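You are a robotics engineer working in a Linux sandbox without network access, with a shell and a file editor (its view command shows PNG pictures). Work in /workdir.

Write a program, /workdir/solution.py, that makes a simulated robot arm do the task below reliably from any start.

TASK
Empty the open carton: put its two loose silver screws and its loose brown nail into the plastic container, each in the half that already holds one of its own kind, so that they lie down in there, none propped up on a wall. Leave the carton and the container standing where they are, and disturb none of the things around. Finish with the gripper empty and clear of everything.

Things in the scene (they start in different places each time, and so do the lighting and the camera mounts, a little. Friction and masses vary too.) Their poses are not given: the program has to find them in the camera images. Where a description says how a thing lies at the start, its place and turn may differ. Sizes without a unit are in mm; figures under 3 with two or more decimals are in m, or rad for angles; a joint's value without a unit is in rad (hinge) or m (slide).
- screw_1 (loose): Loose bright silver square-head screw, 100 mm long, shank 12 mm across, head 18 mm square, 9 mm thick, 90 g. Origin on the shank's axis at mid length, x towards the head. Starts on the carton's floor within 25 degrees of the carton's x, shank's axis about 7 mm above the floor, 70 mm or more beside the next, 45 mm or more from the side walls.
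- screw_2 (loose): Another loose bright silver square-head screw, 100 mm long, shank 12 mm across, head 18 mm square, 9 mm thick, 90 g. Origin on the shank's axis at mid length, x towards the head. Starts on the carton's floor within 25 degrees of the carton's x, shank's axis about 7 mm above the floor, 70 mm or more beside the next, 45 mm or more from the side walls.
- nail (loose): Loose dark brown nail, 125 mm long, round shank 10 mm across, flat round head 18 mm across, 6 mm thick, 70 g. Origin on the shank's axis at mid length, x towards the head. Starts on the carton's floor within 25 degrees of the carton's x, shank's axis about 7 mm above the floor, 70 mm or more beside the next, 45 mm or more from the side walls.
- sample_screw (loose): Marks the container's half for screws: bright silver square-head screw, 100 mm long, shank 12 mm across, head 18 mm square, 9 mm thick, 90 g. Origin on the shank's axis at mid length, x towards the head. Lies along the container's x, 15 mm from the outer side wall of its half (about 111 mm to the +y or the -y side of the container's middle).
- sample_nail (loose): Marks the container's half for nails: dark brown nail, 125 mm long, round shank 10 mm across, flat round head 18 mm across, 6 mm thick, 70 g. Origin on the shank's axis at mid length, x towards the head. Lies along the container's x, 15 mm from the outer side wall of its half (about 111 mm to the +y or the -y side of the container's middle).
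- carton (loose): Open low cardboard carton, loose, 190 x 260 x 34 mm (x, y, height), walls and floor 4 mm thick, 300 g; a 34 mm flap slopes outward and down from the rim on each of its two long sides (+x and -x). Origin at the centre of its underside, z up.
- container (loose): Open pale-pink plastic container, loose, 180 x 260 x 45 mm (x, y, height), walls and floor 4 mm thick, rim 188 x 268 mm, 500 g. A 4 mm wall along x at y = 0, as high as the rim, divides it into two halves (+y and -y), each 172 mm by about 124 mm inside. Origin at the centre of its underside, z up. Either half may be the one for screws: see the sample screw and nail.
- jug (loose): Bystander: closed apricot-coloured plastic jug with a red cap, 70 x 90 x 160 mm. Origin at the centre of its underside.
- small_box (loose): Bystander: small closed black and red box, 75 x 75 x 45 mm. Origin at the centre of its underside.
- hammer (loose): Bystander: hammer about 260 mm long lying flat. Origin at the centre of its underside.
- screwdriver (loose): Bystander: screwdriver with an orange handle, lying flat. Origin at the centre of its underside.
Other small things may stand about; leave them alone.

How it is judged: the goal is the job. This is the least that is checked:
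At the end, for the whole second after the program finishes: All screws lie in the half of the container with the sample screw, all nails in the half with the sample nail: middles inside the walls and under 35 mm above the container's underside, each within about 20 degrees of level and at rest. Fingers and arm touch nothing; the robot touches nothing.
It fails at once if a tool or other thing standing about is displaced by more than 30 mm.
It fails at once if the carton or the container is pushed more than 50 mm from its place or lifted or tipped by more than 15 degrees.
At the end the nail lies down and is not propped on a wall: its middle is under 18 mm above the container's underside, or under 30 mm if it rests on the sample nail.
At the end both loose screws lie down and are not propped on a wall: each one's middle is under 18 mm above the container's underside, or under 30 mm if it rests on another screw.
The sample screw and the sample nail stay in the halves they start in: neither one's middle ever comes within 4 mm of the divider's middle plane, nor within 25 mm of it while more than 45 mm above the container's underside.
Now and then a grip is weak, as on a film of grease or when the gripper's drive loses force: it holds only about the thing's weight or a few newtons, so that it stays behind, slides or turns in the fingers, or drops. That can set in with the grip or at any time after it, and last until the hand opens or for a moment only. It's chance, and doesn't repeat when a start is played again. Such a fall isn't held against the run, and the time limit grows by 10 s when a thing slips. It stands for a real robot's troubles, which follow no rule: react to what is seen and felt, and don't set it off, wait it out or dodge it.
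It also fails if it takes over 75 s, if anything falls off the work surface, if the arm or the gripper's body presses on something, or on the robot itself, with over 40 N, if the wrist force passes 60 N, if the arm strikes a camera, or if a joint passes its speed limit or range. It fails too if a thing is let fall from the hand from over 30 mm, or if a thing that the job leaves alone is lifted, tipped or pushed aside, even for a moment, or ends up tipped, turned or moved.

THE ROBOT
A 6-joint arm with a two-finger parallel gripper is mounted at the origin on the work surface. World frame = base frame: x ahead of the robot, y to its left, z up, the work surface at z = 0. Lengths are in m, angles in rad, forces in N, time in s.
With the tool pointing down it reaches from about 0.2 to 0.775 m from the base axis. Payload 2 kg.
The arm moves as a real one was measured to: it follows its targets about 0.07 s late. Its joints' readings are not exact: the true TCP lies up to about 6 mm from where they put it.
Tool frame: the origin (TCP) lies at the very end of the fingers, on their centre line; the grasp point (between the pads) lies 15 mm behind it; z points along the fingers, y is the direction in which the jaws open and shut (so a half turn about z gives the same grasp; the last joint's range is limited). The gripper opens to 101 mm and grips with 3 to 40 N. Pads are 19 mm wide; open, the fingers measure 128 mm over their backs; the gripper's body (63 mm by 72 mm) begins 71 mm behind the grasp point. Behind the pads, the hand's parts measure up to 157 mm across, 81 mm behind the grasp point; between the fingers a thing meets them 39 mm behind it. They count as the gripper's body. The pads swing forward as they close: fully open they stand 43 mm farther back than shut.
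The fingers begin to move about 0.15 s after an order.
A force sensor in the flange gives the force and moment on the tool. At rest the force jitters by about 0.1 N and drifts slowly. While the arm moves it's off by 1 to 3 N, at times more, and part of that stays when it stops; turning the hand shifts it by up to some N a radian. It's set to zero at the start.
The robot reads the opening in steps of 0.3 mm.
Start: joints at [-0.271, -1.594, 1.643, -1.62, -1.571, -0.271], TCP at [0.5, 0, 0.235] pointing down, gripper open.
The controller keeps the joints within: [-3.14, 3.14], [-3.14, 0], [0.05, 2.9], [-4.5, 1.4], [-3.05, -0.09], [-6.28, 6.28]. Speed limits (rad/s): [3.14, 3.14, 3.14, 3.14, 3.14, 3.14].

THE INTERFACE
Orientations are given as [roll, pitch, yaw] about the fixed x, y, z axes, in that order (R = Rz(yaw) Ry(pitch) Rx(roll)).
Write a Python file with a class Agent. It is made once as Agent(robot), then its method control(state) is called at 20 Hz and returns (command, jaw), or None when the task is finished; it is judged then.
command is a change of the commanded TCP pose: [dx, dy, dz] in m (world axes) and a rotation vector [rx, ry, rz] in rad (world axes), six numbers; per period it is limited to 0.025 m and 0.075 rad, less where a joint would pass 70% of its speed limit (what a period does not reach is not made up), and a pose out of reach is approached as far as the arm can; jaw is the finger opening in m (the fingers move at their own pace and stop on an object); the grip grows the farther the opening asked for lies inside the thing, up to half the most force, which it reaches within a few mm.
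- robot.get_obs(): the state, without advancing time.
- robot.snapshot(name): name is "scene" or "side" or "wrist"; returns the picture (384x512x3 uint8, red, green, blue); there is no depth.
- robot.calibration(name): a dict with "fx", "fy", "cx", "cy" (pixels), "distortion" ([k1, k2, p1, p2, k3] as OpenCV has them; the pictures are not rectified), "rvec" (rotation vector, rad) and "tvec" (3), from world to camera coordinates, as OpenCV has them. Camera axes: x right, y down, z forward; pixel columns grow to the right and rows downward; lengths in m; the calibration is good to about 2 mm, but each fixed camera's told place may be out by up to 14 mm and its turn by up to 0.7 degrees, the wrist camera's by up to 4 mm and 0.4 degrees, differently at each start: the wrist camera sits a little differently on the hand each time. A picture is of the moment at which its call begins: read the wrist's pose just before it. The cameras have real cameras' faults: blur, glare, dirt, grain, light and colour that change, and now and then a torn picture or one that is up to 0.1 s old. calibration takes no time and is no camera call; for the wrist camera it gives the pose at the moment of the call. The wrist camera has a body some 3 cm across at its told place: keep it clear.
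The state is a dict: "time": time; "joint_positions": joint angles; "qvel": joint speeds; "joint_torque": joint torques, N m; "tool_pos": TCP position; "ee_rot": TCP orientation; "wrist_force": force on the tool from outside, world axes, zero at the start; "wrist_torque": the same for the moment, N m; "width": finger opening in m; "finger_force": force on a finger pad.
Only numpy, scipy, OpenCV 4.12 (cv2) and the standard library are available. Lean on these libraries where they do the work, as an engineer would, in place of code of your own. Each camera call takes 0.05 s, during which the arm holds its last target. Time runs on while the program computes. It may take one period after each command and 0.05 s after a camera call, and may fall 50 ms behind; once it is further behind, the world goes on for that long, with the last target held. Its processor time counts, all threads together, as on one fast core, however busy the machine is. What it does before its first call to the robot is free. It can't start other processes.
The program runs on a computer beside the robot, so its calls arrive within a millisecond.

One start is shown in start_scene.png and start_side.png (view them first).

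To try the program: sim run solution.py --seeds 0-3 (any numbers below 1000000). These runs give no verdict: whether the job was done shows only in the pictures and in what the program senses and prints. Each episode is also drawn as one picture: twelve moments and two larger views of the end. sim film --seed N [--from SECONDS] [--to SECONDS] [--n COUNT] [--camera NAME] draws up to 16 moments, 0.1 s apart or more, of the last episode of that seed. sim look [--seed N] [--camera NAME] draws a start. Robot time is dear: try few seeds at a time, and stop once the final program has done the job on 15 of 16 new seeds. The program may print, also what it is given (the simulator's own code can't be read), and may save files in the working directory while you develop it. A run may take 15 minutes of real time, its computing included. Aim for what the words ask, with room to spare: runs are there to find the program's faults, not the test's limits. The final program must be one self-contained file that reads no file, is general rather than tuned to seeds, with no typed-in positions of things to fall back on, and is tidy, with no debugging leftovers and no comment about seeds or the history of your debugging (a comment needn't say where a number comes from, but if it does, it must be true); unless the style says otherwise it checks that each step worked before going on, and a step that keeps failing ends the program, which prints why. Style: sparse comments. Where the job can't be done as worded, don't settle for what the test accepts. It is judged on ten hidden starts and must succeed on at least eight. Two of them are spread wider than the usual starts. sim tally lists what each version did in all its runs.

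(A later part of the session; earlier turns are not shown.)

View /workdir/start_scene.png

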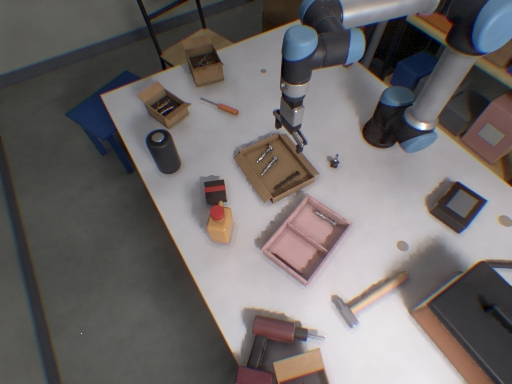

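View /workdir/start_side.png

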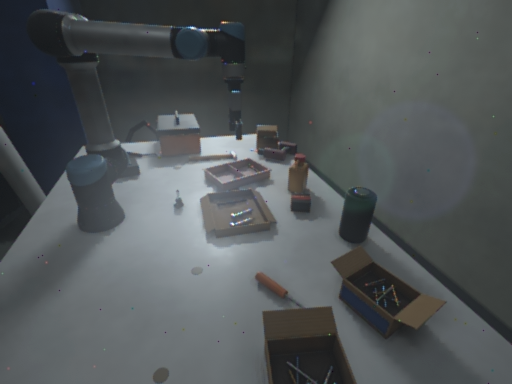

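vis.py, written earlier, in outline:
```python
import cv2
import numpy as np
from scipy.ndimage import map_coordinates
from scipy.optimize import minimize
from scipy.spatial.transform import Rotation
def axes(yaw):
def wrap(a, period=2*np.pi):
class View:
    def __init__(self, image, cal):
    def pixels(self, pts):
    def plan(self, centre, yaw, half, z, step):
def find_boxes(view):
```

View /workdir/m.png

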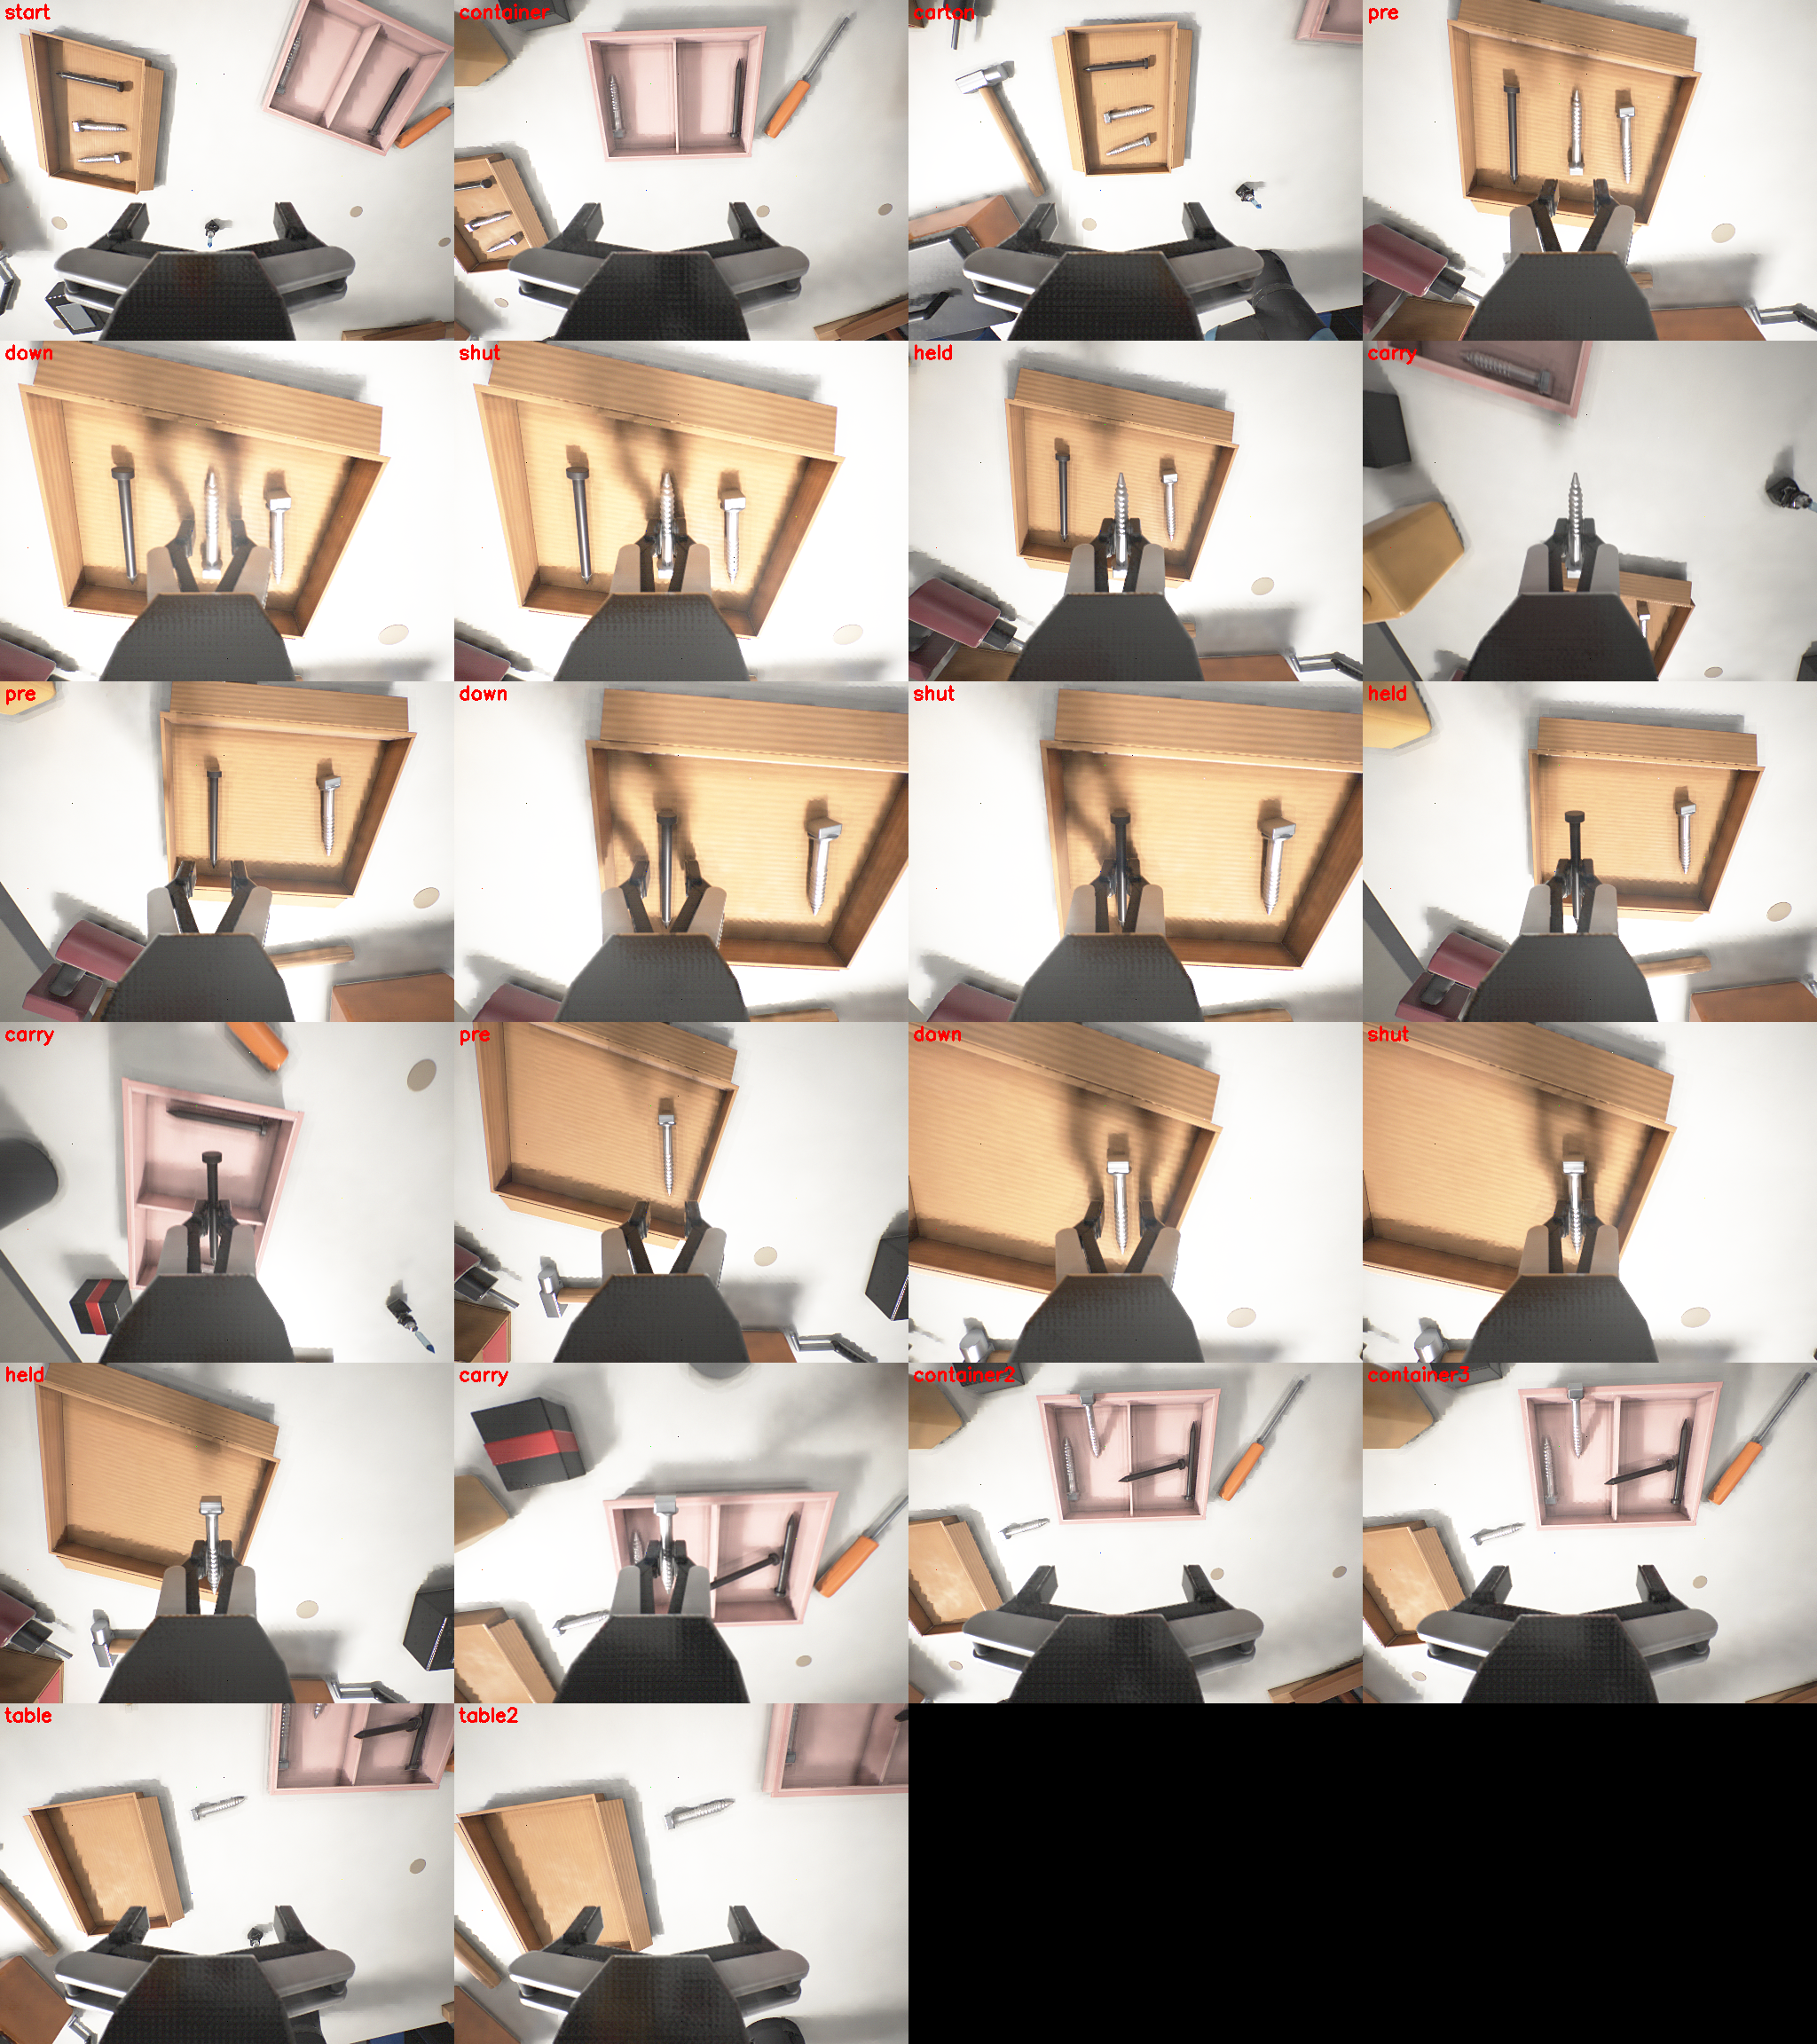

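```bash
cd /workdir; cat > t2.py <<'E'
from vis import *
import pickle,glob
def warm(img):
    lg=np.log(img.astype(np.float32)+6)
    return lg[...,0]-0.5*(lg[...,1]+lg[...,2])
def cues(v,c,yaw,half=(.15,.15)):
    img,_=v.plan(c,yaw,half,.011,.00125)
    w0=np.percentile(warm(cv2.blur(v.image,(5,5))[::4,::4]),35)
    bg=cv2.medianBlur(img,35); sm=cv2.GaussianBlur(img.astype('f4'),(0,0),1)
    grey=(warm(bg)-warm(sm))/np.maximum(warm(bg)-w0,.17)
    L=np.log(img.astype('f4').mean(-1)+10)
    dark=np.log(bg.astype('f4').mean(-1)+10)-cv2.GaussianBlur(L,(0,0),1)
    Ls=cv2.GaussianBlur(img.astype('f4').mean(-1),(0,0),.7)/(bg.mean(-1).astype('f4')+10)
    gx,gy=cv2.Sobel(Ls,-1,1,0)/8,cv2.Sobel(Ls,-1,0,1)/8
    a,b,d=[cv2.GaussianBlur(q,(0,0),2) for q in (gx*gx,gx*gy,gy*gy)]
    tex=np.sqrt(np.maximum((a+d)/2-np.hypot((a-d)/2,b),0))
    tex-=np.median(tex)
    g=lambda x:cv2.cvtColor(np.clip(x*255,0,255).astype('u1'),cv2.COLOR_GRAY2BGR)
    return np.hstack([img[...,::-1],g(grey),g(dark),g(tex*25)])
pics,log=pickle.load(open(sorted(glob.glob('d/e_*'))[-1],'rb'))
b=find_boxes(View(pics[0][3],pics[0][2]))[0]
V={}
for t,st,c,im in pics: V.setdefault(t,View(im,c))
C,K=b['container'][1:],b['carton'][1:]
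W=[cues(V['container'],*C),cues(V['container2'],*C),cues(V['carton'],*K),cues(V['pre'],*K),cues(V['table'],(C[0]+K[0])/2,0),cues(V['table2'],(C[0]+K[0])/2,0)]
o=pickle.load(open(glob.glob('d/p_*')[0],'rb'))
for s in (7,18,24,29,19,25):
    b=find_boxes(View(cv2.imread(f'd/look_scene_{s}.png')[...,::-1].copy(),o['scene'][1]))[0]
    v=View(cv2.imread(f'd/look_wrist_{s}.png')[...,::-1].copy(),o['wrist'][1])
    W+=[cues(v,*b[n][1:]) for n in b]
cv2.imwrite('m.png',np.vstack([np.hstack(W[k:k+2]) for k in range(0,len(W),2)]))
v=View(o['wrist'][2],o['wrist'][1])
im=[V[t].plan(pics[[p[0] for p in pics].index(t)][1]['tool_pos'][:2],pics[[p[0] for p in pics].index(t)][1]['ee_rot'][2]+np.pi/2,(.08,.03),pics[[p[0] for p in pics].index(t)][1]['tool_pos'][2]+z,.0002)[0] for t,z in (('start',.043),('pre',.0038),('carry',.0005))]
for i in im: i[150,:]=255,0,0; i[:,400]=255,0,0; i[150-47,::4]=0,255,0
cv2.imwrite('m2.png',np.vstack(im)[...,::-1])
E
python3 t2.py
```

View /workdir/m.png

View /workdir/m2.png

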